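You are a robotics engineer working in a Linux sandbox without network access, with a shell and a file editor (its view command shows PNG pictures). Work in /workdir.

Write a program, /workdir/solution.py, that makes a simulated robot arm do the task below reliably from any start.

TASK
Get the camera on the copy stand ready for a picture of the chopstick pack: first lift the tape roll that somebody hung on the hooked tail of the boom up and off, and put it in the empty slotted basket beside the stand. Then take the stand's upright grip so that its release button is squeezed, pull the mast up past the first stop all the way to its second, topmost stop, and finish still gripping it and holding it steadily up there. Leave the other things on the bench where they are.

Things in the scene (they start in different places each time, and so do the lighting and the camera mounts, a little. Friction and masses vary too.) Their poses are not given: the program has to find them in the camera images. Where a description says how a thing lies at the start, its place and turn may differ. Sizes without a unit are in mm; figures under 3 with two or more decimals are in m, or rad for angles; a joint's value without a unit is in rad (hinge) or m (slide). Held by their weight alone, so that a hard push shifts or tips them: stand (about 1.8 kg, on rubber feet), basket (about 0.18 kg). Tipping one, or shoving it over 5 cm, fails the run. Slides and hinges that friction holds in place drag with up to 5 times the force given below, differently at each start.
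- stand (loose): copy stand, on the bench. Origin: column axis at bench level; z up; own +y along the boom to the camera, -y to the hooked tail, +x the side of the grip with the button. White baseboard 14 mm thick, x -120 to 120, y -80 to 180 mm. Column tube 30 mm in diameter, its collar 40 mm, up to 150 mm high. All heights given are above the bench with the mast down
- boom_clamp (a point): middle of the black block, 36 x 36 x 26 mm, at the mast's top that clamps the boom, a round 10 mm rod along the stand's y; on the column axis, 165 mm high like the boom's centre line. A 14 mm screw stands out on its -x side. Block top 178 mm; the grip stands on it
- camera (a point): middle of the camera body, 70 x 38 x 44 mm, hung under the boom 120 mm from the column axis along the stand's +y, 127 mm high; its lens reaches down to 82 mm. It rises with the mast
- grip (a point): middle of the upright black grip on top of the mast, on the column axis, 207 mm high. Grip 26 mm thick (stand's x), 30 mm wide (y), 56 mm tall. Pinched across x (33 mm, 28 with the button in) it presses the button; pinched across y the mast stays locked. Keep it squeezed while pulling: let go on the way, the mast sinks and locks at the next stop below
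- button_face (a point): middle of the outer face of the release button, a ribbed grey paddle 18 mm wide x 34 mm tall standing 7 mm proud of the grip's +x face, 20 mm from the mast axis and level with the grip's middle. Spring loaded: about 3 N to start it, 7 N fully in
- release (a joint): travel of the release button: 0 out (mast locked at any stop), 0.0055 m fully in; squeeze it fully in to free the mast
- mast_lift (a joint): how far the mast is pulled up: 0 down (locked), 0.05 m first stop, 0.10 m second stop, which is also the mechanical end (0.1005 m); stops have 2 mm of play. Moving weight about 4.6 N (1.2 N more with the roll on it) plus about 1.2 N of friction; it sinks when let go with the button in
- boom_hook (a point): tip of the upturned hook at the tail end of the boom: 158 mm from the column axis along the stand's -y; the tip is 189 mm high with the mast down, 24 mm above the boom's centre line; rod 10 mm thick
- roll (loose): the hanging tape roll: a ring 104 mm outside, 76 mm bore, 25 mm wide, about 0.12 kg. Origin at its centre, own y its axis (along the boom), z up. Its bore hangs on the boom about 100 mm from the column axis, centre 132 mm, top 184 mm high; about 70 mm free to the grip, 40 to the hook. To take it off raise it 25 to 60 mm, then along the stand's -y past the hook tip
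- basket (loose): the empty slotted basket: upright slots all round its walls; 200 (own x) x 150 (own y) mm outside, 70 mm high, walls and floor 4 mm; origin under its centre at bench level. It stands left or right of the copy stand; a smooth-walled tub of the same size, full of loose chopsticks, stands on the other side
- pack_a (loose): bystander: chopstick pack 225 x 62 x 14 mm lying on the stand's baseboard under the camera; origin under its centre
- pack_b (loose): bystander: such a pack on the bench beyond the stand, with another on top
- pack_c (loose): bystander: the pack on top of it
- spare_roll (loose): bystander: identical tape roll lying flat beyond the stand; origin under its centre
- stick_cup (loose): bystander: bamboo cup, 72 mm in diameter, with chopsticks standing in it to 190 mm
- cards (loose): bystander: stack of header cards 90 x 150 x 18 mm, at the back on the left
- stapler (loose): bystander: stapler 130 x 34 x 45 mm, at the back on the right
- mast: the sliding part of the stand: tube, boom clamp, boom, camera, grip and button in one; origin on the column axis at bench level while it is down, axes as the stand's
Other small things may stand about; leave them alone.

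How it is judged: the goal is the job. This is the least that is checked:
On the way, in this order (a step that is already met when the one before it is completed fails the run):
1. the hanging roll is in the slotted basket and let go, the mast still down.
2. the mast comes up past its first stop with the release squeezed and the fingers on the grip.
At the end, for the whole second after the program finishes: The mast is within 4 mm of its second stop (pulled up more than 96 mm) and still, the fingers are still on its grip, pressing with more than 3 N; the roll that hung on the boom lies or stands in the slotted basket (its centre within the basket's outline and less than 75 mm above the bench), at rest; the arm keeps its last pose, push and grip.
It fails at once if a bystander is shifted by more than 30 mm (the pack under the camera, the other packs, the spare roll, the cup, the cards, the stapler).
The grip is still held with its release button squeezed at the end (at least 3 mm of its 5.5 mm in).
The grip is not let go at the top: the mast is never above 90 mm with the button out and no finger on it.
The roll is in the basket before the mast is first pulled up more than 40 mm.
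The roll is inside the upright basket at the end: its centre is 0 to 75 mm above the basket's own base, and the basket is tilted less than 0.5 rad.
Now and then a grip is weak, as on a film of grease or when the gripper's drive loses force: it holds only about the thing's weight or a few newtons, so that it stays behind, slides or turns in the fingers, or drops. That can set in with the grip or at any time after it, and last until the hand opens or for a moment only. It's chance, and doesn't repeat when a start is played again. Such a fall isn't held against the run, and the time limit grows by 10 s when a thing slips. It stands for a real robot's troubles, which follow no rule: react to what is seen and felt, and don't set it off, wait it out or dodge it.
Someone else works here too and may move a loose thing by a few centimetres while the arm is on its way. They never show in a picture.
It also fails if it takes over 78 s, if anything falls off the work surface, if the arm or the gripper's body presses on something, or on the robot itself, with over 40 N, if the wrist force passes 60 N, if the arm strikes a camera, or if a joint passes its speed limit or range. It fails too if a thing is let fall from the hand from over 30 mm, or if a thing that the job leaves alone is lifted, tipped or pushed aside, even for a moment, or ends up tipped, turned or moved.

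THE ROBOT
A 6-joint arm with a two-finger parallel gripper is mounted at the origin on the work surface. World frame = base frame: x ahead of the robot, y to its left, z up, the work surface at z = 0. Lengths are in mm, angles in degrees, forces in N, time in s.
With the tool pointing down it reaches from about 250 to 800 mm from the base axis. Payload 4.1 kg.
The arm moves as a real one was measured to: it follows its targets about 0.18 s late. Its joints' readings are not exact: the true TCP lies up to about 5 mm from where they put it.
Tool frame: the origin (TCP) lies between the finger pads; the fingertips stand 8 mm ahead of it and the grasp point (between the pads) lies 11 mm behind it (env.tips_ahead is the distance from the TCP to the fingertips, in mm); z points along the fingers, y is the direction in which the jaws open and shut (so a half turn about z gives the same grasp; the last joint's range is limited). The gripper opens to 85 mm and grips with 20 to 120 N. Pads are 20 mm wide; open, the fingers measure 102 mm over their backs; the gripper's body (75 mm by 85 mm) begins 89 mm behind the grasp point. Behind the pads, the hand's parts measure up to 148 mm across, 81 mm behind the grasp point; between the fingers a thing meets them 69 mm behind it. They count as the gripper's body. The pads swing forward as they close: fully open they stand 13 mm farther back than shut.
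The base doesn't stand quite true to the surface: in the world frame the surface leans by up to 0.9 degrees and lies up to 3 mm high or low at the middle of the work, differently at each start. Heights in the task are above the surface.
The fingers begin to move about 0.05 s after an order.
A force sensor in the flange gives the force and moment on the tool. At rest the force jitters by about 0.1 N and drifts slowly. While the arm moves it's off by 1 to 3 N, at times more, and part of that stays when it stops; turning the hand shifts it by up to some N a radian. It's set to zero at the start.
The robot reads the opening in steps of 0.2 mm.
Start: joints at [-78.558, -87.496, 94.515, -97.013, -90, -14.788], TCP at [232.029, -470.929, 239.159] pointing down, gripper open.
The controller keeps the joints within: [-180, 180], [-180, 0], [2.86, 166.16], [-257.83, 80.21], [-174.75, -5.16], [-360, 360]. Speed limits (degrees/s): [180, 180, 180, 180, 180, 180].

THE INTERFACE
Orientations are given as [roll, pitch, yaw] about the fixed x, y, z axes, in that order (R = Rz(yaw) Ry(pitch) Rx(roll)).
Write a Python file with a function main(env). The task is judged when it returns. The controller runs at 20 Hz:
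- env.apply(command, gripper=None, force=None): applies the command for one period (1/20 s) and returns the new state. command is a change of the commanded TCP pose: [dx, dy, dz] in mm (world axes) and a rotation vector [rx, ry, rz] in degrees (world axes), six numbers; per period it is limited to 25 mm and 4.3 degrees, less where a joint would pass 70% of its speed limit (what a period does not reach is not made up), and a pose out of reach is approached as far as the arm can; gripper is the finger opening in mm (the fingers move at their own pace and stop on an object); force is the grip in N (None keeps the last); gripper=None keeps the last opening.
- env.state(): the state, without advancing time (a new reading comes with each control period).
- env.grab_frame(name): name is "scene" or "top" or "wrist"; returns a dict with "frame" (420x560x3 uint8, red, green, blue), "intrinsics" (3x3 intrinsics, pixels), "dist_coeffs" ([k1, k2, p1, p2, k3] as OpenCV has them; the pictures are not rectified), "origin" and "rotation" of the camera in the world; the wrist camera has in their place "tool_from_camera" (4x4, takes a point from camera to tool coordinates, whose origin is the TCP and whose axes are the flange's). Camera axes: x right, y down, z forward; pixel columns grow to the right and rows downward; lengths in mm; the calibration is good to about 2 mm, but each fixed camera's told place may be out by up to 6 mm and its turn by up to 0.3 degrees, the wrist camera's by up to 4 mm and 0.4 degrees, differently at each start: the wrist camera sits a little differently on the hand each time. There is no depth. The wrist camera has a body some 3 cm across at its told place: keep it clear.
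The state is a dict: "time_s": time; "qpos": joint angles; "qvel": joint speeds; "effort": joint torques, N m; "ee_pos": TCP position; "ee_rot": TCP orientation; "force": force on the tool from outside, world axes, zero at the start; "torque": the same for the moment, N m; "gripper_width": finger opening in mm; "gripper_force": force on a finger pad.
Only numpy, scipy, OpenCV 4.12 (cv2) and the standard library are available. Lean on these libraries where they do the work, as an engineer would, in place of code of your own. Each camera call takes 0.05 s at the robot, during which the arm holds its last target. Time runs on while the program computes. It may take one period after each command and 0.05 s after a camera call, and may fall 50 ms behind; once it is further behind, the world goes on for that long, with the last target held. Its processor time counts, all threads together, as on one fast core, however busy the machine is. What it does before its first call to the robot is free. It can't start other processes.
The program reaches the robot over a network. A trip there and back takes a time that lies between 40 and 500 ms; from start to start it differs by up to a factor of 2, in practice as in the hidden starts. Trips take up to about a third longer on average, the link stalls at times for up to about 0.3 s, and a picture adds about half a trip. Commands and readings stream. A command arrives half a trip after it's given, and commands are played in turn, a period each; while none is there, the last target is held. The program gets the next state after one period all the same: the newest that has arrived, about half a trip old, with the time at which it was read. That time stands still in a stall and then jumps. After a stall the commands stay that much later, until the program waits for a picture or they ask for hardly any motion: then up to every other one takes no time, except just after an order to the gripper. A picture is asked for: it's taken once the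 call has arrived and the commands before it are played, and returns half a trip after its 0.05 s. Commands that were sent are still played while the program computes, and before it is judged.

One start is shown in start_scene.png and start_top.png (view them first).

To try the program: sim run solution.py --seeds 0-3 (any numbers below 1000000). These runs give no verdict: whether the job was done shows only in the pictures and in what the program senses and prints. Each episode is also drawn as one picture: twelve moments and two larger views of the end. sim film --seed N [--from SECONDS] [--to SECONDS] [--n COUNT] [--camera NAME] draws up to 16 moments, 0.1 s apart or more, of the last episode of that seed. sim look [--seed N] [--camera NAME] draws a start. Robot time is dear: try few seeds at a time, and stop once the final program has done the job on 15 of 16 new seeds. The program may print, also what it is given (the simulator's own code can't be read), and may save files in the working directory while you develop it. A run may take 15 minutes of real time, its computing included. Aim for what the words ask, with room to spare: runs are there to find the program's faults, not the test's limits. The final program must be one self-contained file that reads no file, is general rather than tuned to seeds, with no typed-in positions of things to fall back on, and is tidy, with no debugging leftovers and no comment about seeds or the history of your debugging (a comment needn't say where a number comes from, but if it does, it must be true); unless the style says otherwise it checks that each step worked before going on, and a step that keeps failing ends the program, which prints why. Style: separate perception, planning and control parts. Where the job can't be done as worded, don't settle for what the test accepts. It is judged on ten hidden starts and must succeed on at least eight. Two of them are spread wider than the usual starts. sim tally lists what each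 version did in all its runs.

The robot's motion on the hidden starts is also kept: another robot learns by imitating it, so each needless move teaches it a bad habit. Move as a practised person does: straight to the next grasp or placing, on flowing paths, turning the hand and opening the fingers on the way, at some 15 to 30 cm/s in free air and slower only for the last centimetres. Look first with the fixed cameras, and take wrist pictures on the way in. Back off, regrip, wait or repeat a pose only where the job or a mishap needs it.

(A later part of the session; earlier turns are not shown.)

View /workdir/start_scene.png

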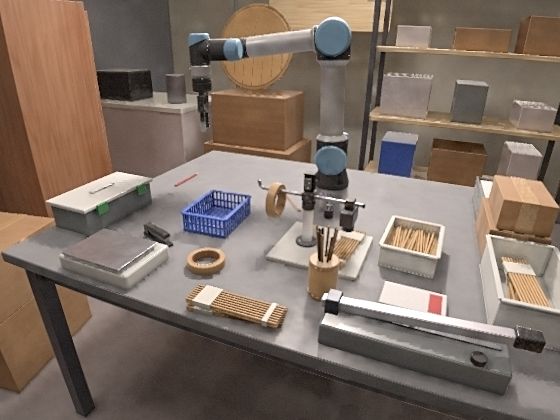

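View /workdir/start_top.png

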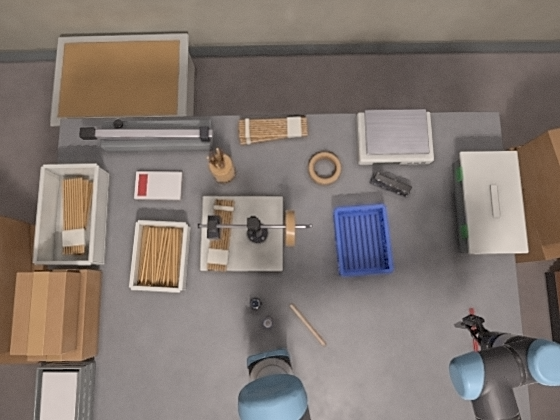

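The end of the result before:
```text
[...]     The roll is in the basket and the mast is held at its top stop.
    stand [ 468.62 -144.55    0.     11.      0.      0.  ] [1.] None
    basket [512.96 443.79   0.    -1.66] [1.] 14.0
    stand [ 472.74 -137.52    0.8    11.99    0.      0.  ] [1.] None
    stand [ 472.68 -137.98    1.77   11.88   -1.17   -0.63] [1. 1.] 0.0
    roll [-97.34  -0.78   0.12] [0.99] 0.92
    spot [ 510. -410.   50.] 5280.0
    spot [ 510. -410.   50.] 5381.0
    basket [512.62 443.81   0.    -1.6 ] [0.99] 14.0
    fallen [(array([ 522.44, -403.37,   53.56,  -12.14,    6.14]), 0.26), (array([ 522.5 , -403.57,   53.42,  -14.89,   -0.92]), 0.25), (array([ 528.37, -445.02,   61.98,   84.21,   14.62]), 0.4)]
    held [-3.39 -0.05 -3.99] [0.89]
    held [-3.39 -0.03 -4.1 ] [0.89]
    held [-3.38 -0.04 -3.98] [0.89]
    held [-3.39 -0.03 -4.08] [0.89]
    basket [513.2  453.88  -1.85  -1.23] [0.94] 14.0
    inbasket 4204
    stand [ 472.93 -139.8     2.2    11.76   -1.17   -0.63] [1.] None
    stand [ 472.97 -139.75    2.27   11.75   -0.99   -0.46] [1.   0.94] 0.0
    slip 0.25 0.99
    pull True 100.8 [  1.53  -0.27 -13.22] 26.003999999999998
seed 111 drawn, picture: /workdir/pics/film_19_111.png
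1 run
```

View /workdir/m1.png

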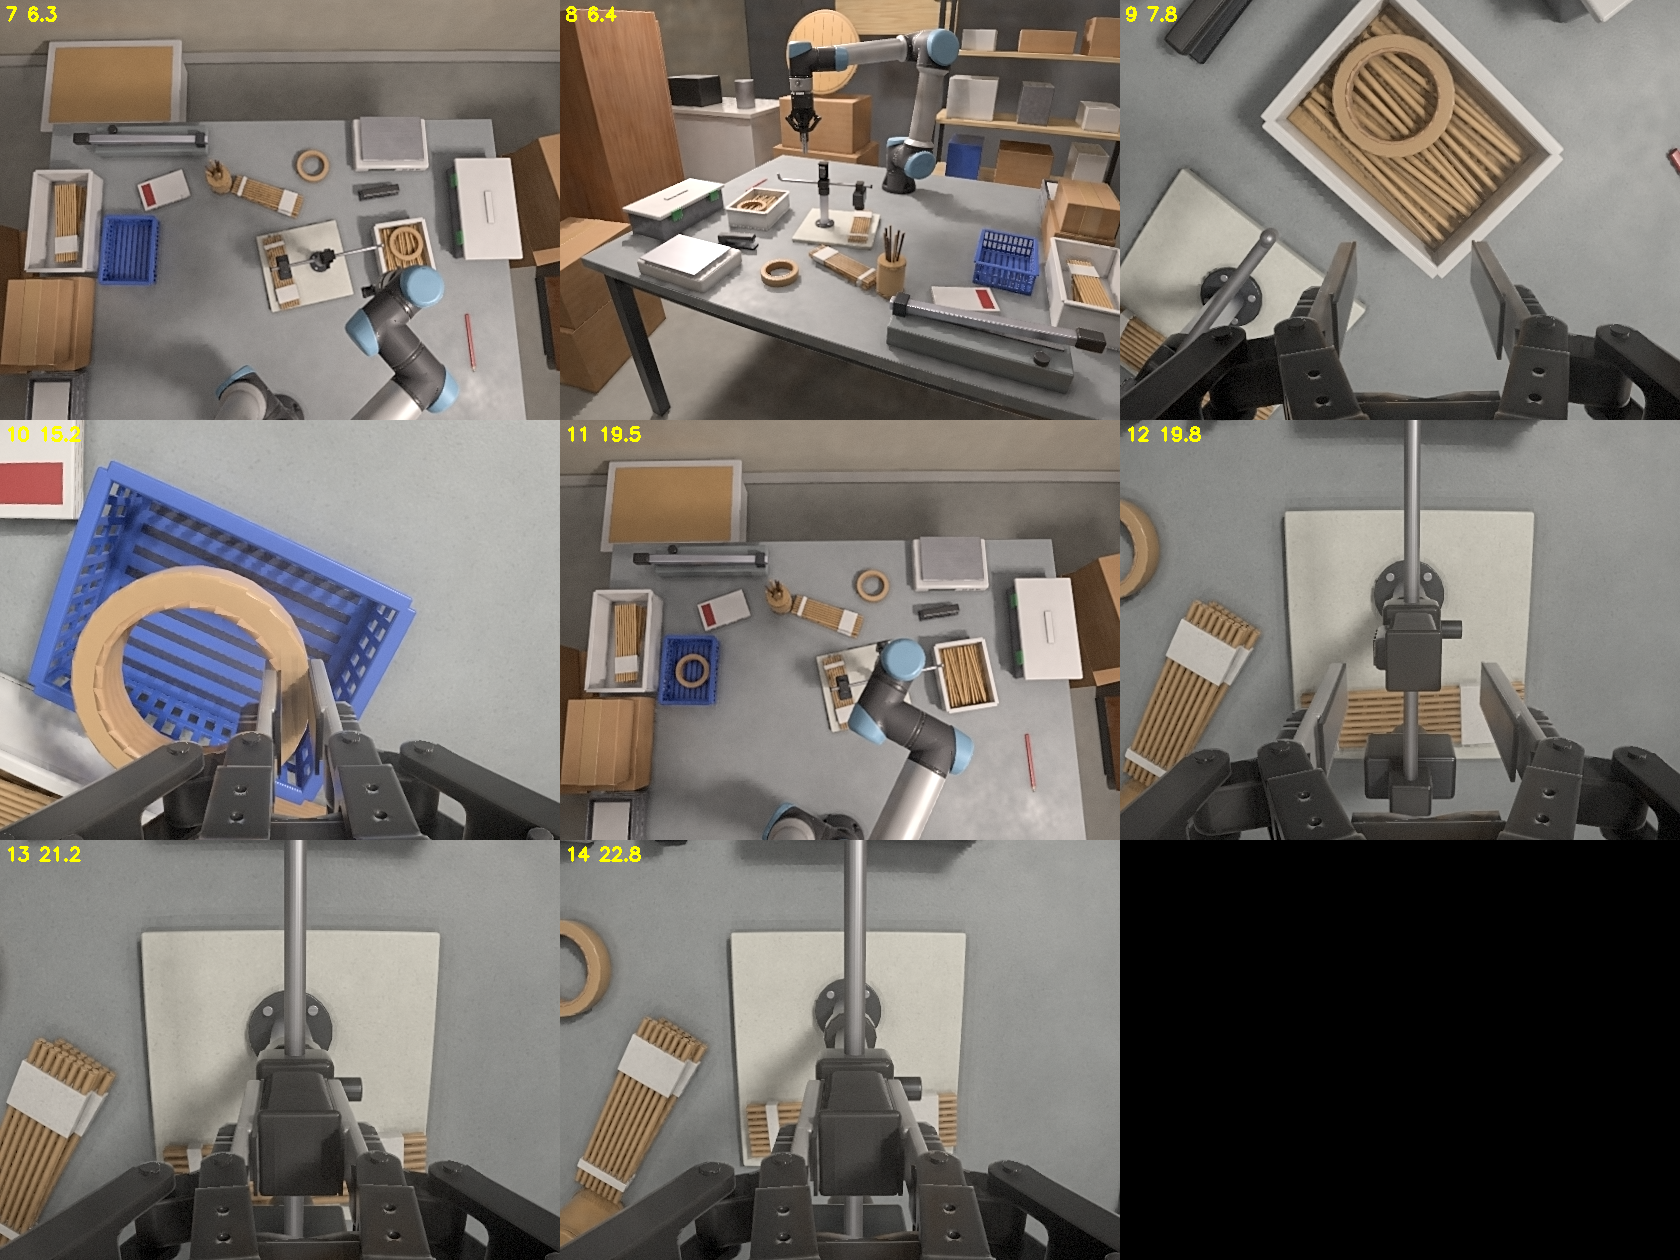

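```bash
cd /workdir; PYTHONPATH=dev python3 - <<'E'
from ed import edit
edit('a_head',"\nRoll = namedtuple","CUP = box((-50, 50), (-50, 50), (0, 195))  # with the chopsticks that splay out of it\n\nRoll = namedtuple",
'Roll = namedtuple("Roll", "centre axis")\n','''Roll = namedtuple("Roll", "centre axis")


@dataclass
class Layout:
    """Where the things are that the hand goes to or round."""

    stand: Frame
    basket: Frame
    cup: Frame
''',"from functools","from dataclasses import dataclass\nfrom functools")
edit('b_perc',"def roll_map",'''def find_cup(top, scene):
    """The place where both fixed cameras see a free-standing tan cylinder of the cup's size."""
    places = box(np.arange(300, 950, 8), np.arange(-550, 551, 8), (0,))
    places = places[sample(top.tan, top.project(places + 50 * UP)[None])[0] > TAN_LEVEL]
    ring = heading(np.arange(0, 360, 30))
    body = np.vstack([24 * ring + height * UP for height in (20, 55, 90)])

    def tan_share(view, points):
        return (sample(view.tan, view.project(places[:, None] + points)) > 1.5 * TAN_LEVEL).mean(1)

    score = tan_share(top, body) + tan_share(scene, body) - 0.6 * tan_share(top, 62 * ring + 50 * UP)
    DBG.append(('cup',places[score.argmax()],score.max().round(2),score[np.linalg.norm(places-places[score.argmax()],axis=1)>60].max().round(2)))
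    return Frame(np.r_[places[score.argmax()], 0])


def roll_map''')
edit('c_plan',("def stand_clearance","def plan_transfer"),'''def clearance(layout, body, poses):
    """For each hand pose, the gap from the points that move with the hand to the stand and the cup."""
    points = carried_along(body, poses)
    by_stand = layout.stand.local(points)
    parts = (PACK, COLUMN, BLOCK, SCREW, BOOM, HOOK, CAMERA, CAMERA_CLAMP, GRIP, BUTTON)
    gaps = [box_distance(by_stand, part) for part in parts] + [box_distance(layout.cup.local(points), CUP)]
    return np.min(gaps, axis=(0, 2))


''',"def plan_transfer(start, goal, stand, body):","def plan_transfer(start, goal, layout, body):","off the stand.","clear.",
"    level = max(start[2], goal[2])","    stand = layout.stand\n    level = max(start[2], goal[2])",
"stand_clearance(stand,","clearance(layout,",
"def plan_fallen_grasp(roll, stand, basket, room_at, yaw):","def plan_fallen_grasp(roll, layout, room_at, yaw):",
"    tilt = np.degrees(np.arccos(abs(roll.axis[2])))","    stand, basket = layout.stand, layout.basket\n    tilt = np.degrees(np.arccos(min(abs(roll.axis[2]), 1)))",
"def plan_set_down(held, basket, stand, yaw):","def plan_set_down(held, layout, yaw):","    body = load_points(held)\n","    stand, basket, body = layout.stand, layout.basket, load_points(held)\n")
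edit('d_ctrl',"self.stand, self.basket = find_stand(top), find_basket(top)\n            if self.stand and self.basket:","stand, basket = find_stand(top), find_basket(top)\n            if stand and basket:",
"if self.stand else","if stand else",
"        self.mount_error =","        self.layout = Layout(stand, basket, find_cup(**self.first_views))\n        self.mount_error =",
"goal, self.stand, hand","goal, self.layout, hand","over, self.stand, load","over, self.layout, load",
"held, self.basket, self.stand,","held, self.layout,","roll, self.stand, self.basket,","roll, self.layout,",
"self.stand","self.layout.stand","self.basket","self.layout.basket")
E
(cat src/[a-d]_*.py; echo "DBG=[]") > dev/P.py
cat > dev/t11.py <<'E'
import sys; sys.path.insert(0,'dev')
from P import *
from viz import *
import pickle,glob
np.set_printoptions(precision=2,suppress=True,linewidth=160,legacy='1.25')
ims=[]; rng=np.random.default_rng(0)
for n in ('0','1f','2','3g','5','6f','7f','111f'):
    S=pickle.load(open(f'data/r{n}.pkl','rb'))['shots']; t,sc=fixed_view(S[0][1]),fixed_view(S[1][1]); c=find_cup(t,sc); print(n,DBG[-1])
    ims.append(draw(S[1][1],sc,[c.world(CUP)],1))
    e=wrist_mount_error(S[2][1],85.5); w=wrist_view(*S[3][1:],e); s0=find_stand(t); ref,_=find_mast(w,refind_board(w,s0),0); errs=[]
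    for k in range(10):
        b=refind_board(w,Frame(s0.pose+np.r_[rng.uniform(-50,50,2),0,rng.uniform(-15,15),0,0])); s=b and find_mast(w,b,0)[0]
        errs.append(np.linalg.norm(s.world(GRIP_MIDDLE)-ref.world(GRIP_MIDDLE)) if s else -1)
    print('   ',np.round(errs,1))
grid(ims,3,'m1.png')
E
python3 dev/t11.py
cat > dev/t12.py <<'E'
import sys; sys.path.insert(0,'dev')
from P import *
import time
np.set_printoptions(precision=1,suppress=True,linewidth=160,legacy='1.25')
rng=np.random.default_rng(1); R=[]
def lagged(T):
    T=np.vstack([T,np.tile(T[-1],(12,1))]); a=b=T[0]; o=[]
    for p in T: a=a+.42*(p-a); b=b+.42*(a-b); o.append(b)
    return np.array(o)
dense=lambda B: box(*[np.linspace(B[:,i].min(),B[:,i].max(),9) for i in range(2)],(0,))
while len(R)<400:
    s=Frame([rng.uniform(390,680),rng.uniform(-190,190),0,rng.uniform(-50,50)]); b=Frame([rng.uniform(330,650),rng.choice([-1,1])*rng.uniform(240,480),0,rng.uniform(-20,20)]); c=Frame([rng.uniform(610,800),rng.uniform(100,300),0,0])
    F=(1,1,0)
    if box_distance(s.local(b.world(dense(BASKET))),BOARD_TOP*F).min()<25 or box_distance(s.local(c.origin),BOARD_TOP*F)<55 or box_distance(b.local(c.origin),BASKET)<55: continue
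    L=Layout(s,b,c); t=time.time(); st=hand_pose([232,-471,239],-63.8); r=hanging_roll(s,rng.uniform(-108,-92)); v=plan_boom_view(s); g=plan_hanging_grasp(r,s); h=roll_in_hand(r,Frame(g))
    T1=trajectory(st,plan_transfer(st,v,L,hand_points(50))); T2=trajectory(v,plan_descent(g,50))
    l=plan_lift_off(g,h,s); p=plan_set_down(h,L,g[3]); o=raised(p,120); T3=trajectory(g,l+plan_transfer(l[-1].pose,o,L,load_points(h))); p2=plan_set_down(h,L,o[3]); T4=trajectory(o,plan_descent(p2,85))
    u=raised(p2,45); T5=trajectory(p2,[Leg(u,FAST,12)]+plan_transfer(u,plan_mast_view(s,0),L,hand_points(58))); t=time.time()-t
    full=np.vstack([hand_points(25),roll_rims(h),roll_rims(h,38)])
    cl=[clearance(L,B,lagged(T)).min() for T,B in ((T1,hand_points(50)),(T2,hand_points(50)),(T3[7:],full),(T4,full),(T5,hand_points(58)))]
    q=b.local(carried_along(roll_rims(h),lagged(T4))); wall=np.maximum((np.array([96,71])-abs(q[...,:2])).min(-1),q[...,2]-70).min()
    q=Frame(p2).local(carried_along(hand_points(50),lagged(T5)))-h.centre; rr=np.maximum(abs(q[...,1])-12.5,np.hypot(q[...,0],q[...,2])-52).min()
    A=np.diff(np.vstack([T1,T2,T3,T4,T5]),axis=0)
    R.append([*cl,wall,rr,np.linalg.norm(A[:,:3],axis=1).max(),abs(A[:,3]).max(),np.linalg.norm(T3[:,:2],axis=1).min(),np.linalg.norm(T3[:,:2],axis=1).max(),T3[:,2].max(),p[3]-g[3],p2[3]-p[3],len(A)/20,t*10])
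    if min(*cl[2:],wall,rr,cl[0])<7: print(s.pose[:4],b.pose[:4],c.pose[:2],np.array(R[-1][:7]))
print('cl1 cl2 cl3 cl4 cl5 wall roll step turn rmin rmax zmax dyaw dyaw2 T cpu'); print(np.percentile(R,[0,5,50,95,100],axis=0))
E
python3 dev/t12.py
```

View /workdir/m1.png

```text
0 ('cup', array([644., 178.,   0.]), 1.87, 1.38)
    [0. 0. 0. 0. 0. 0. 0. 0. 0. 0.]
1f ('cup', array([748., 258.,   0.]), 1.78, 1.42)
    [0. 0. 0. 0. 0. 0. 0. 0. 0. 0.]
2 ('cup', array([732., 258.,   0.]), 1.9, 1.23)
    [0.1 0.  0.  0.1 0.  0.  0.  0.1 0.  0. ]
3g ('cup', array([764., 202.,   0.]), 1.89, 1.31)
    [0. 0. 0. 0. 0. 0. 0. 0. 0. 0.]
5 ('cup', array([748., 218.,   0.]), 1.86, 1.51)
    [0. 0. 0. 0. 0. 0. 0. 0. 0. 0.]
6f ('cup', array([772., 194.,   0.]), 1.56, 1.14)
    [0. 0. 0. 0. 0. 0. 0. 0. 0. 0.]
7f ('cup', array([748., 194.,   0.]), 1.92, 1.34)
    [0. 0. 0. 0. 0. 0. 0. 0. 0. 0.]
111f ('cup', array([732., 170.,   0.]), 1.9, 1.34)
    [0. 0. 0. 0. 0. 0. 0. 0. 0. 0.]
[398.   96.3   0.    3.8] [ 435.5 -429.2    0.    -7.9] [696.2 126.8] [ 58.4   7.    9.4 288.9  19.1  42.5   6.4]
[436.6 178.6   0.    1.6] [ 367.1 -389.6    0.    11.1] [726.5 283.5] [ 58.4   7.    9.  338.2  20.5  42.7   6.3]
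[543.3 -15.5   0.  -43.8] [535.2 382.3   0.   -9.6] [769.6 201.9] [ 53.8   7.    6.  151.6  25.9  31.5   8.2]
[ 608.4 -133.8    0.    32. ] [548.7 428.9   0.  -12.3] [762.4 138.3] [ 58.4   7.    5.9 217.3  18.   25.7   6.6]
[ 631.1 -166.2    0.    32.5] [382.6 330.    0.   -7.3] [741.4 135.7] [ 58.4   7.    6.  282.4  22.4  28.1   6.2]
[411.2 -92.    0.   26.3] [553.3 330.3   0.   -3.2] [736.3 191.2] [ 58.4   7.   -4.8 104.3  25.9  34.5   9.8]
[481.1 -71.    0.    7.7] [640.9 429.9   0.   10.4] [723.4 283.5] [58.4  7.   6.1 33.5 26.1 43.5  8.3]
[ 535.1 -160.7    0.    -1.2] [398.1 271.8   0.    0.2] [759.2 159. ] [ 58.4   7.    6.6 236.8  19.3  43.7   6.7]
[ 542.4 -133.4    0.    46.5] [458.5 443.3   0.  -15. ] [749.4 137.6] [ 58.4   7.   -4.1 288.3  26.   33.2   7.5]
[ 662.9 -113.5    0.    48.8] [572.7 394.    0.   -4.8] [682.5 200.8] [58.4  7.   6.  70.4 26.  21.7 12.5]
[533.1 179.2   0.  -21.5] [ 569.4 -346.3    0.   -11.6] [782.  103.4] [ 55.7   7.    8.6 297.6  19.2  42.6   6.8]
[519.6 -48.7   0.   -2.3] [370.8 293.4   0.    2.5] [683.7 258.3] [ 58.4   7.    6.1 158.4  26.5  43.1   8.8]
[545.7 -18.6   0.   45.7] [635.3 431.2   0.    6.9] [770.6 287.8] [58.4  7.  -4.6 52.5 25.9 28.6  9.6]
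[424.3 -53.1   0.  -40.6] [ 521.8 -303.4    0.    -8.5] [628.6 248.2] [ 52.8   7.    4.6 172.1  25.3  32.7  11. ]
[413.8 162.2   0.   12.2] [ 367.3 -351.8    0.   -16.3] [730.  223.3] [ 58.4   7.    9.  296.1  17.9  35.2   6.9]
[551.6  -0.4   0.   -7.6] [514.2 472.    0.   -1.7] [769.1 111.2] [ 58.4   7.    5.9 244.1  21.2  43.    6.3]
[ 451.3 -137.6    0.    48.4] [330.9 327.8   0.  -17.7] [731.6 109.3] [ 58.4   7.    3.9 244.6  26.   30.3   8.3]
[ 534.6 -176.     0.    33.3] [346.5 438.6   0.   12.5] [785.6 232.9] [ 58.4   7.    6.1 362.1  20.5  40.8   6.1]
[528.4 -43.4   0.   11.4] [410.1 354.4   0.    5.6] [683.  297.5] [ 58.4   7.    6.  169.5  22.4  43.    6.3]
[595.4 -72.8   0.    1.3] [413.4 368.    0.  -13.7] [662.5 184.1] [ 58.4   7.    5.8 191.3  19.1  42.5   6.4]
[ 390.6 -128.3    0.    22. ] [456.2 471.1   0.   -9.4] [745.7 292.8] [ 58.4   7.    9.8 221.5  18.5  33.2   6.5]
[ 607.3 -158.1    0.   -18.7] [411.7 419.1   0.   -5.6] [626.6 174.1] [ 58.4   7.   -4.1 205.   19.1  42.5   7.2]
[597.9 -68.4   0.   19.4] [502.4 416.    0.   -3.7] [702.1 194.3] [ 58.4   5.9   6.9 162.5  20.9  39.1   6.4]
[430.  -28.8   0.    3.5] [469.6 383.5   0.   -0. ] [688.6 237.4] [ 58.4   7.    5.9 145.2  28.2  43.3   8.9]
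[620.1 -68.9   0.   23.8] [448.2 332.9   0.  -13.3] [624.3 274.2] [58.4  5.9  6.6 75.7 22.5 29.7  6.1]
[ 658.6 -173.     0.    32.1] [405.8 432.3   0.    5.7] [762.3 180.2] [ 58.4   7.    5.9 302.4  22.3  36.7   5.9]
[ 652.4 -181.     0.   -49. ] [434.6 463.5   0.   11.7] [683.5 271.6] [ 55.2   7.    9.  164.2  26.   34.6   6.5]
[ 531.  -169.7    0.    33.9] [567.3 473.1   0.  -19.7] [692.7 156.8] [ 58.4   7.    6.1 194.2  17.7  21.7   7.2]
[577.9 -89.1   0.  -30.7] [447.6 345.2   0.  -18.1] [656.5 143.5] [ 57.2   7.   -4.6 166.2  26.   42.5   8. ]
[459.6 -63.8   0.    7.9] [649.6 352.4   0.    5.1] [739.8 142.4] [58.4  7.   6.  92.2 26.  43.4  9.3]
[547.8  60.3   0.  -38.5] [ 370.4 -474.1    0.    12.9] [767.2 286.8] [ 54.7   4.7   9.7 325.6  20.6  22.6   6.7]
[580.5 -51.3   0.    1.7] [578.  438.7   0.   -8.4] [655.3 227.7] [58.4  7.   6.3 91.1 30.  42.6  8.1]
[580.3 158.1   0.  -14.5] [ 463.3 -328.6    0.    13.1] [791.1 264.9] [ 58.4   7.    9.4 262.5  17.4  35.8   6.3]
[ 512.9 -112.4    0.   -19.7] [477.6 397.4   0.  -18.4] [701.5 137.2] [ 58.4   6.1   7.6 222.3  19.1  43.7   6.2]
[ 668.1 -102.7    0.     6.8] [504.2 420.1   0.  -14.7] [680.6 186.2] [ 58.4   4.8   6.4 162.7  28.8  40.3   7.5]
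[414.2  54.7   0.    6.4] [566.7 466.5   0.  -10.5] [701.7 250.3] [ 58.4   7.    5.9 121.5  26.   42.6   9.3]
[398.3 139.2   0.  -17. ] [ 496.8 -405.3    0.    17.1] [703.1 240.5] [ 54.8   6.    8.6 327.3  19.2  31.5   6.9]
[419.5 -55.9   0.  -14.4] [569.8 451.8   0.    7.3] [723.2 298.9] [55.   7.   7.  96.  23.5 40.2  6. ]
[502.9 -74.2   0.  -46.4] [632.1 420.6   0.   -4.9] [776.3 252.6] [52.9  7.   5.8 98.4 18.3 27.2  7.2]
[451.7 -79.9   0.    5.3] [454.6 397.8   0.  -11. ] [698.9 100.4] [ 58.4   7.    7.1 236.4  21.3  42.6   6.3]
[ 458.7 -168.     0.    47.2] [405.6 332.9   0.  -10.1] [733.7 212.5] [ 58.4   7.   -4.6 236.6  26.   36.    8.6]
[414.4 -15.3   0.    5.5] [510.7 425.6   0.    8.9] [666.4 194.3] [ 58.4   7.    6.6 147.2  26.8  43.4   8.9]
[ 668.6 -135.3    0.     4.9] [537.3 256.1   0.    4. ] [695.6 167.9] [58.4  4.6  7.2 63.1 19.9 43.8  6.4]
[ 436.1 -183.     0.   -40. ] [497.7 382.1   0.   13.4] [791.4 180.3] [ 50.4   6.6  -4.6 234.   18.9  21.8   7.4]
[ 654.1 -162.5    0.    15.9] [347.1 389.7   0.    3.5] [798.2 222.7] [ 58.4   7.    6.4 367.5  22.6  42.5   6. ]
[660.5 -76.4   0.    3.9] [468.4 433.6   0.  -16.6] [679.8 188.5] [ 58.4   7.    5.9 199.4  20.9  41.    6.6]
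[ 525.4 -169.6    0.   -30.3] [350.8 349.7   0.   17.6] [639.1 277.4] [ 57.1   7.    6.1 187.2  26.   24.    8.1]
[435.5   4.6   0.  -27.1] [405.2 451.7   0.    8. ] [712.5 268.6] [ 53.9   7.    6.  215.7  26.1  30.9   7.8]
[504.4  70.5   0.   10.9] [396.7 374.6   0.  -11.3] [784.2 108.9] [58.4  5.8  6.8 91.9 28.9 39.8  8.8]
[ 624.9 -148.6    0.    -0.2] [499.1 434.6   0.   -5.7] [697.  132.2] [ 58.4   7.    5.9 233.3  22.5  43.1   6.3]
[533.2 183.4   0.   -8.5] [ 648.  -459.9    0.     3.1] [766.1 264.4] [ 58.4   7.    9.3 414.1  21.8  42.5   6.6]
[ 639.5 -143.3    0.    30.9] [391.7 342.3   0.   -4.2] [718.7 226.9] [ 58.4   7.    6.7 240.2  22.9  30.9   5.9]
[392.2 186.4   0.   -2.9] [ 593.  -356.     0.    13.1] [628.7 185.1] [ 57.6   7.    9.7 344.8  20.2  42.6   6.9]
[439.6 -58.7   0.   14.3] [418.5 396.7   0.   11.9] [729.6 193.9] [ 58.4   7.    5.9 212.3  27.7  43.5   8.8]
[ 487.7 -119.3    0.    10.2] [358.1 402.1   0.   11.4] [617.9 277.4] [ 58.4   6.6   7.  171.9  24.3  43.8   6.2]
[510.9   3.3   0.   24. ] [518.  352.8   0.   17.4] [792.6 115.5] [ 58.4   7.    5.9 127.   25.9  42.9   9. ]
[ 642.8 -139.8    0.   -19.5] [460.5 404.8   0.    1.5] [681.6 157.4] [ 58.4   7.   -4.7 210.4  18.8  40.7   7.4]
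[623.1 -56.5   0.  -21.6] [333.1 266.5   0.  -14.7] [692.1 255.2] [ 58.4   7.   -4.3 217.1  26.   42.9   9.5]
[ 470.9 -172.2    0.   -26.2] [464.8 460.6   0.  -19.2] [697.4 236.7] [ 55.1   7.    6.7 198.8  20.   42.9   6.9]
[ 436.2 -187.3    0.   -25.1] [430.5 284.9   0.  -11.2] [735.8 144.3] [ 52.9   7.    5.9 218.   18.3  42.5   6.7]
[590.6 -56.    0.    3.8] [624.6 361.8   0.   -3.1] [735. 193.] [58.4  7.   6.  72.9 28.3 42.9  8.9]
[661.8  15.7   0.   49.2] [559.1 436.6   0.   17.7] [794.1 165.5] [ 58.4   7.    6.2 193.3  25.9  33.2   9.4]
[ 454.  -164.3    0.   -10.6] [367.5 306.4   0.  -19.3] [686.4 172.1] [ 58.4   7.    6.1 228.8  19.1  42.7   6.3]
[ 501.8 -174.7    0.    -6.5] [539.2 376.    0.   12.1] [709.8 285.4] [58.4  7.   7.5 73.8 24.9 42.6  6.2]
[ 592.8 -184.     0.    23.3] [571.3 394.    0.   18.1] [682.7 191.8] [58.4  7.   5.9 90.1 18.9 43.1  6.4]
[523.9 -52.8   0.  -21.1] [601.9 303.6   0.   -8. ] [779.2 194. ] [57.9  7.   5.9 88.3 20.4 42.5  6.4]
[425.3  96.4   0.  -17.4] [ 427.4 -473.5    0.    -0.6] [780.2 258.9] [ 54.7   7.    9.2 330.   21.3  42.6   6.5]
[ 441.1 -164.3    0.     7.2] [444.  366.4   0.    8.7] [729.7 103.8] [ 58.4   7.    5.9 267.3  21.7  43.7   6. ]
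[ 509.  -108.2    0.    38.5] [348.2 433.3   0.    9.3] [754.8 196.2] [ 58.4   7.    6.2 320.   18.5  34.7   6.4]
[478.2 138.9   0.   28.8] [ 631.5 -423.7    0.     9.1] [646.  213.9] [ 58.4   7.    9.  355.   20.2  41.7   6.5]
[ 614.3 -107.2    0.    -9.5] [486.6 466.7   0.   11.1] [714.3 261.8] [ 58.4   7.    5.9 185.6  20.3  41.    6.7]
[414.9 -93.1   0.    9.6] [437.6 372.5   0.    2.7] [751. 203.] [ 58.4   7.    5.9 222.7  27.6  42.9   8.7]
[448.4 -17.6   0.  -24.7] [396.3 328.3   0.   12.1] [774.3 152.7] [ 53.8   7.    6.  117.7  25.9  29.8   8.6]
[ 625.1 -143.8    0.     4.7] [447.4 249.9   0.    2. ] [795.4 129. ] [ 58.4   7.    6.3 218.8  18.7  43.5   6.3]
[447.5 -26.7   0.  -23.6] [551.9 447.    0.  -14.9] [639.5 293.9] [53.7  7.   5.9 70.6 21.6 42.7  5.9]
[525.2 -11.6   0.  -31.3] [540.8 417.4   0.   11.6] [659.6 213.2] [ 54.2   7.    6.  120.6  26.2  26.4   7.8]
[ 580.7 -156.5    0.     2.5] [571.9 352.5   0.    9.1] [736.2 122. ] [ 58.4   7.    6.  155.4  23.4  42.9   6.1]
[ 399.  -155.4    0.    17.3] [400.4 352.4   0.    7.9] [663.2 138.1] [ 58.4   7.    9.2 214.   18.2  42.7   6.4]
[ 644.7 -137.4    0.    39.6] [397.1 278.1   0.   -4. ] [749.9 140. ] [ 58.4   7.    6.2 240.5  20.3  26.1   6.1]
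[418.2  20.6   0.   -8.1] [593.5 355.3   0.   -8.7] [745.4 176.4] [ 57.2   7.    5.9 121.1  26.5  43.9   9. ]
[418.3 -34.7   0.  -21.1] [539.1 393.2   0.    3.8] [715.7 253.5] [ 53.5   7.    6.2 101.6  22.8  37.7   6.3]
[ 452.1 -148.4    0.    10. ] [587.6 412.2   0.    8.3] [757.7 116.1] [ 58.4   6.2   7.1 204.5  18.5  43.7   6.6]
[ 422.5 -188.2    0.   -38.5] [611.2 311.8   0.    9.8] [788.1 171. ] [ 49.9   5.1   7.2 104.   20.5  23.9   6.4]
[ 650.9 -145.4    0.   -14.5] [340.9 397.4   0.   18.4] [711.8 107. ] [ 58.4   7.    6.1 348.2  18.3  32.3   8. ]
[ 581.9 -128.6    0.     2. ] [438.  428.    0.   -8.4] [644.4 231.5] [ 58.4   7.    6.  171.   22.2  42.6   5.9]
[ 405.2 -113.7    0.    -9. ] [454.7 475.4   0.  -16.6] [643.6 226.6] [ 57.3   7.    6.6 197.8  24.9  42.8   5.7]
[408.6   5.6   0.  -49.7] [ 457.1 -254.5    0.     7.5] [733.4 130.7] [ 55.2   7.    4.4 164.7  25.3  20.5  10.9]
[497.8 -94.8   0.   19. ] [379.8 423.3   0.   -8.8] [719.7 284.4] [ 58.4   7.    6.  254.7  22.1  35.7   6. ]
[488.1 165.8   0.  -11.9] [ 334.7 -465.1    0.   -10.5] [780.8 268.2] [ 57.5   7.    9.3 411.3  24.1  43.7   6.2]
[ 512.  -111.1    0.   -17.9] [513.5 383.3   0.   20. ] [639.  279.4] [58.4  7.   5.9 39.6 20.  29.2  6.2]
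[449.9 146.7   0.    7.2] [ 553.  -423.6    0.    10.2] [674.1 163.6] [ 58.4   7.    9.3 340.7  25.1  43.4   6.1]
[ 502.5 -117.3    0.    23.1] [577.7 459.3   0.    6.1] [707.5 171.8] [ 58.4   7.    5.9 175.9  17.7  42.6   6.8]
[619.4 -66.3   0.   15.6] [352.4 411.4   0.   16.2] [735.  236.1] [ 58.4   5.5   7.5 306.9  21.7  43.9   6.4]
[ 483.6 -145.     0.    12. ] [480.4 469.6   0.    2.8] [647.3 167.4] [ 58.4   5.8   7.5 207.1  21.4  42.7   6.4]
[418.3  61.7   0.   14.7] [549.6 439.1   0.    9.2] [714.9 175.2] [ 58.4   7.    6.2 163.5  25.9  43.    9.3]
[ 417.  -144.1    0.    -0.6] [413.5 274.5   0.   13.2] [696.3 245.7] [ 58.4   6.2   7.6 179.6  22.9  42.5   6.1]
[447.  -31.    0.  -18.1] [372.5 466.4   0.  -18.4] [756.4 170.6] [ 54.8   7.    5.9 272.9  18.6  43.9   6.7]
[445.3 -29.6   0.    0.6] [ 557.5 -473.     0.    15.8] [685.4 209.8] [ 58.4   7.    8.9 215.2  18.1  42.5   6.6]
[ 644.9 -149.9    0.    31.6] [414.  475.2   0.   -6.1] [752.1 172.7] [ 58.4   7.    5.9 313.9  21.9  29.3   6. ]
[ 530.  -166.7    0.     9.2] [337.7 447.9   0.   -6.1] [778.8 129.9] [ 58.4   7.    6.5 408.2  24.   42.5   6.1]
[559.8  25.4   0.   40.7] [357.8 307.3   0.   -9.8] [740.1 182.6] [ 58.4   7.    5.9 106.6  28.9  22.9   8.6]
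[467.9 -62.6   0.  -15.8] [523.8 329.5   0.   16. ] [752.6 296.1] [ 57.5   7.    6.  125.4  21.3  33.    6.4]
[428.6 173.9   0.    4. ] [ 332.5 -421.8    0.    -7.8] [796.2 111.8] [ 58.4   7.    9.  374.6  20.6  42.5   6.2]
[439.5 -36.8   0.  -13.9] [555.2 340.8   0.   -4.6] [766.8 233.7] [ 56.2   7.    6.5 118.7  29.5  42.7   8.8]
[440.3 -38.6   0.  -22.6] [496.2 311.9   0.   -1.3] [693.8 222.6] [53.5  7.   6.7 99.7 28.3 40.5  8.8]
[ 498.3 -126.1    0.     1.9] [390.7 258.4   0.   -0.4] [788.5 130.6] [ 58.4   7.    6.  174.9  19.6  43.5   6.3]
[538.1 170.3   0.   -4.8] [ 397.5 -317.5    0.   -15.4] [729.5 186.9] [ 58.4   4.8   9.7 277.   17.8  42.6   6.5]
[ 501.4 -132.     0.   -17.6] [483.2 309.5   0.   -3.1] [744.1 253. ] [ 58.4   7.    6.  157.6  18.8  42.5   6.6]
[ 529.8 -146.5    0.    16.8] [404.1 469.1   0.   14.2] [662.3 192.7] [ 58.4   7.    5.9 244.2  23.6  43.5   6.3]
[613.2 -31.3   0.  -14.8] [518.  376.8   0.   13.8] [786.1 271.6] [ 58.4   4.4   6.3 173.3  26.3  35.2   8.2]
[556.8 -33.    0.   20.8] [607.9 378.7   0.  -13.5] [747.6 281.8] [58.4  7.   5.9 61.3 26.  31.4  9.1]
[469.6  10.9   0.  -11.6] [549.5 373.9   0.  -19.7] [670.  207.9] [58.3  7.   7.  95.6 30.  42.8  8.8]
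[ 587.2 -163.9    0.    12. ] [496.7 467.5   0.   -0.6] [620.5 208.6] [ 58.4   7.    5.9 148.8  29.4  42.5   7.1]
[493.7  -8.4   0.   24.3] [331.9 391.7   0.   15.1] [778.9 201.8] [ 58.4   7.    6.3 192.3  21.7  42.7   6.3]
[ 399.6 -153.     0.   -39.6] [350.8 383.5   0.   16.7] [642.3 109.9] [ 50.7   4.7  -4.5 276.7  26.   20.8   7.6]
[455.6 -75.4   0.   -1.9] [373.6 334.7   0.    9.6] [762.9 119.5] [ 58.4   4.3   6.2 191.9  20.1  42.6   6.1]
[456.2 -65.2   0.  -29.2] [427.7 332.2   0.   11.1] [741.9 256.6] [ 53.3   7.    6.5 163.3  26.   27.9   8.1]
[453.1  -3.5   0.    2. ] [415.5 425.2   0.  -11.3] [667.  130.7] [ 58.4   7.    5.9 191.9  23.3  42.5   6.3]
[593.4 -75.4   0.   -2.4] [462.1 441.3   0.  -18.4] [776.8 118.3] [ 58.4   7.    6.4 306.6  20.8  42.6   6.4]
[460.5 -97.4   0.   12.5] [341.2 432.5   0.    1.8] [614.9 239.3] [ 58.4   7.    5.9 221.2  24.2  42.6   5.9]
[409.8 -71.4   0.  -10.6] [369.3 467.4   0.   -3. ] [763.9 219.5] [ 56.3   7.    5.9 314.   21.3  42.8   6.1]
[ 655.1 -180.     0.    49.2] [ 459.3 -457.2    0.    19.6] [692.9 202.9] [ 58.3   7.   -3.6 191.5  25.6  34.4  12.1]
[ 546.3 -109.7    0.   -38.2] [337.7 454.2   0.   16.9] [627.9 236.4] [ 53.6   7.    5.9 240.6  26.   21.2   9.1]
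[551.3  10.9   0.   22.8] [592.1 328.9   0.    2.1] [725.9 128.1] [58.4  5.6  5.  99.8 25.7 41.   9.1]
[ 555.  -140.9    0.   -25.6] [340.6 276.4   0.   12.6] [754.2 154.1] [ 58.4   7.   -2.5 228.1  26.   29.    8.5]
[ 670.4 -144.4    0.    23.5] [413.6 367.5   0.   17.3] [665.4 124.6] [ 58.4   7.    6.2 213.9  24.8  43.    5.9]
[ 599.2 -173.5    0.    19.7] [445.6 409.7   0.    7.8] [728.4 162.5] [ 58.4   7.    5.9 245.1  23.1  42.5   6. ]
[ 487.9 -141.1    0.   -18.4] [629.8 376.3   0.   -7. ] [768.1 183.9] [ 58.4   7.    6.1 121.9  24.6  42.6   6.2]
[ 600.  -102.     0.     4.2] [516.9 402.1   0.    2.6] [694.9 164.5] [ 58.4   7.    5.9 168.6  23.7  43.7   6. ]
[ 609.5 -124.     0.   -25.5] [482.3 439.9   0.   -1.8] [758.7 167. ] [ 58.4   7.   -3.6 264.5  18.8  38.6   7.3]
[ 529.1 -127.1    0.   -16.4] [437.1 272.9   0.   10.6] [753.  236.6] [ 58.4   7.    6.1 183.3  26.3  36.3   8.7]
[535.8 168.1   0.   -2.2] [ 459.1 -458.1    0.     2.6] [715.6 151.9] [ 58.4   6.    9.7 393.8  23.   43.1   6.3]
[ 452.3 -179.6    0.   -23.3] [598.9 391.5   0.   11. ] [761.3 232.4] [ 55.4   7.    5.9 103.8  23.4  31.4   5.8]
[ 392.5 -146.7    0.   -22.8] [465.4 458.3   0.   -1.9] [766.4 231.3] [ 51.4   7.    5.9 253.7  21.7  40.7   6.3]
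[ 623.9 -153.5    0.     7.8] [443.8 315.3   0.  -11.3] [644.8 122.3] [ 58.4   7.    6.  158.9  21.3  42.1   6.4]
[ 432.2 -175.5    0.   -21.3] [571.4 277.1   0.  -14.7] [745.2 212.2] [54.3  7.   5.9 71.2 23.5 42.9  6.2]
[625.6 -76.9   0.   -5.4] [529.2 267.    0.    7.9] [685.1 275.5] [58.4  7.   5.8 52.9 27.  42.5  8.9]
[399.   95.7   0.   19.3] [ 633.8 -376.     0.    11.3] [647.1 281.5] [ 58.4   7.    9.7 285.4  23.7  42.8   6.6]
[ 533.4 -174.5    0.    -8.6] [443.1 398.9   0.   19.5] [669.6 286.7] [ 58.4   7.    6.7 133.7  21.1  35.5   6.3]
[578.6 189.5   0.   47.5] [ 389.7 -448.2    0.   -17.6] [719.2 123.1] [ 56.7  -3.6 -44.7 544.   26.   30.9   7.1]
[494.2  21.5   0.    4.1] [491.3 469.7   0.    0.4] [749.3 166.9] [ 58.4   7.    7.5 208.3  21.4  43.3   6.2]
[467.5  29.    0.  -29.3] [429.  451.9   0.    8.1] [732.2 249.3] [ 54.1   7.    6.  186.6  26.   29.5   8.5]
[526.7 -22.    0.  -33.8] [ 443.4 -443.     0.     4.1] [787.9 182.1] [ 54.1   7.    8.7 197.3  18.5  29.2   6.9]
[442.7  79.1   0.   14.6] [ 414.  -474.1    0.    -0.9] [790.3 294.4] [ 58.4   5.5   9.7 333.3  18.8  42.6   6.5]
[523.3 -83.7   0.    8.6] [473.9 298.6   0.   13.7] [748.8 273.1] [ 58.4   7.    6.3 146.4  29.9  43.1   8.9]
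[ 634.8 -110.9    0.   -40. ] [583.7 386.3   0.    3.4] [754.6 297.9] [56.   7.   6.2 74.5 26.  26.2  7.9]
[518.6 -78.6   0.   41. ] [456.1 455.    0.    2.7] [770.9 233.1] [ 58.4   7.    6.1 246.1  26.   28.9   8.9]
[551.1 -65.8   0.   11.3] [485.7 319.    0.  -16.2] [663.8 224.1] [58.4  7.   5.9 86.  29.8 35.9  8.7]
[518.7  27.3   0.  -12.5] [496.2 411.6   0.   18.6] [652.8 295.2] [58.4  4.5  6.9 72.6 27.9 33.5  8.9]
[414.2  45.1   0.    1.5] [ 445.3 -455.7    0.     9.1] [661.6 170.3] [ 58.4   4.8   9.8 263.5  19.4  42.8   6.2]
[527.1  66.2   0.   29.2] [381.6 474.4   0.    7.5] [744.2 122. ] [ 58.4   7.    5.9 190.   28.1  40.1   8.9]
[ 679.8 -106.5    0.     7.4] [331.4 442.4   0.  -16.9] [641.2 217.8] [ 58.4   7.    6.  266.8  20.4  38.2   6.7]
[606.5  -7.    0.   30.6] [354.2 255.1   0.   -3.7] [647.7 285. ] [ 58.4   7.    6.1 140.6  28.3  31.4   9.1]
[515.1  -5.5   0.   -1.5] [352.8 444.7   0.   19.4] [772.6 286.5] [ 58.4   4.5   6.9 254.4  19.1  40.7   6.3]
[ 505.3 -162.8    0.     6. ] [578.4 470.    0.   -9.3] [674. 292.] [58.4  6.8  7.4 67.3 21.3 42.5  6.1]
[551.  -91.3   0.    5.8] [478.1 359.2   0.  -18. ] [626.2 255.8] [58.4  7.   6.1 64.6 23.5 38.5  6.1]
[504.6 -41.4   0.  -19.1] [581.1 329.1   0.   16.9] [787.9 241. ] [ 57.6   7.    5.9 108.7  21.   30.3   6.5]
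[564.9 -93.6   0.   23.9] [522.2 421.7   0.    3.6] [743.2 293.7] [ 58.4   7.    5.8 143.2  18.   41.3   6.4]
[458.8 -25.8   0.    6.4] [499.  429.9   0.  -16.2] [745.  135.8] [ 58.4   7.    5.9 213.9  27.8  39.4   8.3]
[ 396.6 -144.5    0.    21.9] [441.7 471.7   0.    1.7] [767.1 298.5] [ 58.4   4.5   9.8 255.4  19.   41.3   6.4]
[ 583.5 -128.8    0.    20.3] [524.4 256.    0.    4.5] [724.6 163.8] [ 58.4   7.    6.  108.5  27.6  42.6   8.9]
[ 554.5 -121.9    0.   -37.2] [503.7 437.4   0.   11.6] [758.7 230.3] [ 54.1   7.    5.9 206.6  17.8  23.7   7.6]
[ 567.1 -161.6    0.     4.8] [378.3 435.9   0.    6.5] [742.7 281.1] [ 58.4   5.1   6.8 278.8  22.7  43.7   6.3]
[493.5  22.3   0.  -11. ] [354.5 379.9   0.    9.8] [783.4 104.5] [ 58.4   7.    6.3 151.5  26.   40.9   8.4]
[654.6 -55.1   0.  -43.6] [590.2 451.    0.   -2.5] [762.1 280.2] [ 54.7   7.    5.6 120.   26.   27.4   8. ]
[ 645.5 -186.2    0.    -9.9] [468.4 456.4   0.   17.7] [734.5 281.6] [ 58.4   6.9   7.4 196.5  20.5  35.9   6.7]
[390.6 171.5   0.   41.4] [ 534.1 -472.7    0.   -17.9] [657.4 119.8] [ 58.4   7.    9.7 446.3  19.2  34.7   6.4]
[411.8   5.2   0.    5.5] [ 597.  -471.2    0.    17.7] [737. 247.] [ 58.4   7.    9.3 270.   21.2  42.5   6.7]
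[505.5   5.7   0.   11.8] [424.9 342.5   0.   13.2] [748.3 131.2] [ 58.4   7.    6.  107.3  30.1  43.7   9.1]
[630.9 -57.4   0.   42.9] [430.6 455.5   0.   -3.4] [728.1 164.1] [ 58.4   7.    6.1 271.9  18.3  24.8   6.3]
[570.  -62.    0.  -23.3] [581.7 423.6   0.    6.8] [732.6 294.6] [58.4  4.8  7.3 74.7 19.1 34.1  6.7]
[ 615.2 -182.3    0.   -36.9] [442.2 288.4   0.   18.1] [711.5 156.1] [ 58.4   7.    6.  180.9  26.   21.3   8.8]
[438.3 -99.9   0.   14.5] [424.6 288.4   0.    0.6] [751.7 149.8] [ 58.4   7.    5.9 145.2  27.5  42.5   9. ]
[ 583.1 -103.8    0.    41.3] [509.3 301.2   0.   -7.2] [738.2 175.6] [ 58.4   7.    5.9 132.9  25.9  23.8   9.3]
[ 470.2 -154.4    0.     9.3] [589.4 333.8   0.   -1.9] [768.3 215. ] [58.4  7.   5.9 99.6 26.2 42.6  8.8]
[496.9 151.3   0.    6. ] [ 550.7 -451.8    0.    -8.8] [758.7 109. ] [ 58.4   7.    9.1 367.4  23.9  42.5   6.1]
[ 468.2 -151.2    0.    -0.6] [445.5 396.2   0.  -10.2] [772.1 119.8] [ 58.4   7.    5.9 309.2  24.8  42.6   5.9]
[479.2  22.    0.  -35.1] [516.7 407.8   0.  -11.8] [694.  281.2] [53.8  7.   5.9 96.2 26.2 39.   8.5]
[654.5 -54.4   0.   36.1] [471.6 295.4   0.    5.5] [650.8 243.4] [58.4  7.   6.4 82.9 28.2 33.8  8.7]
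[442.4   4.5   0.  -33.8] [581. 462.   0.  -7.] [791.8 232.7] [ 53.4   7.    9.8 187.4  20.   36.4   6.2]
[617.1 172.2   0.   16.5] [ 545.5 -460.1    0.    10.7] [789.1 226.9] [ 58.4   7.    9.1 425.7  19.5  43.    6.9]
[ 488.6 -143.6    0.    18.4] [575.  330.9   0.   -2. ] [749.2 186.5] [ 58.4   4.3   6.2 105.3  26.   41.1   8.8]
cl1 cl2 cl3 cl4 cl5 wall roll step turn rmin rmax zmax dyaw dyaw2 T cpu
[[ 49.9  -3.6 -44.7  13.3  13.3  19.4   5.7  14.    1.9 261.8 413.9 210.  -90.    0.    6.1   0.9]
 [ 53.4   4.8   5.8  48.1  18.5  22.9   6.1  14.2   2.1 307.2 516.5 210.    0.    0.    6.6   1.1]
 [ 58.4   7.    8.8 181.8  25.9  38.7   8.7  14.4   3.  444.3 648.8 210.    0.    0.    8.9   1.5]
 [ 58.4   7.    9.8 366.7  28.9  43.5  12.5  14.5   4.  612.4 770.3 343.    0.    0.   10.4   1.7]
 [ 58.4   7.    9.8 544.   30.1  43.9  12.5  14.5   4.  703.9 848.4 343.   30.    0.   11.2   1.8]]
```

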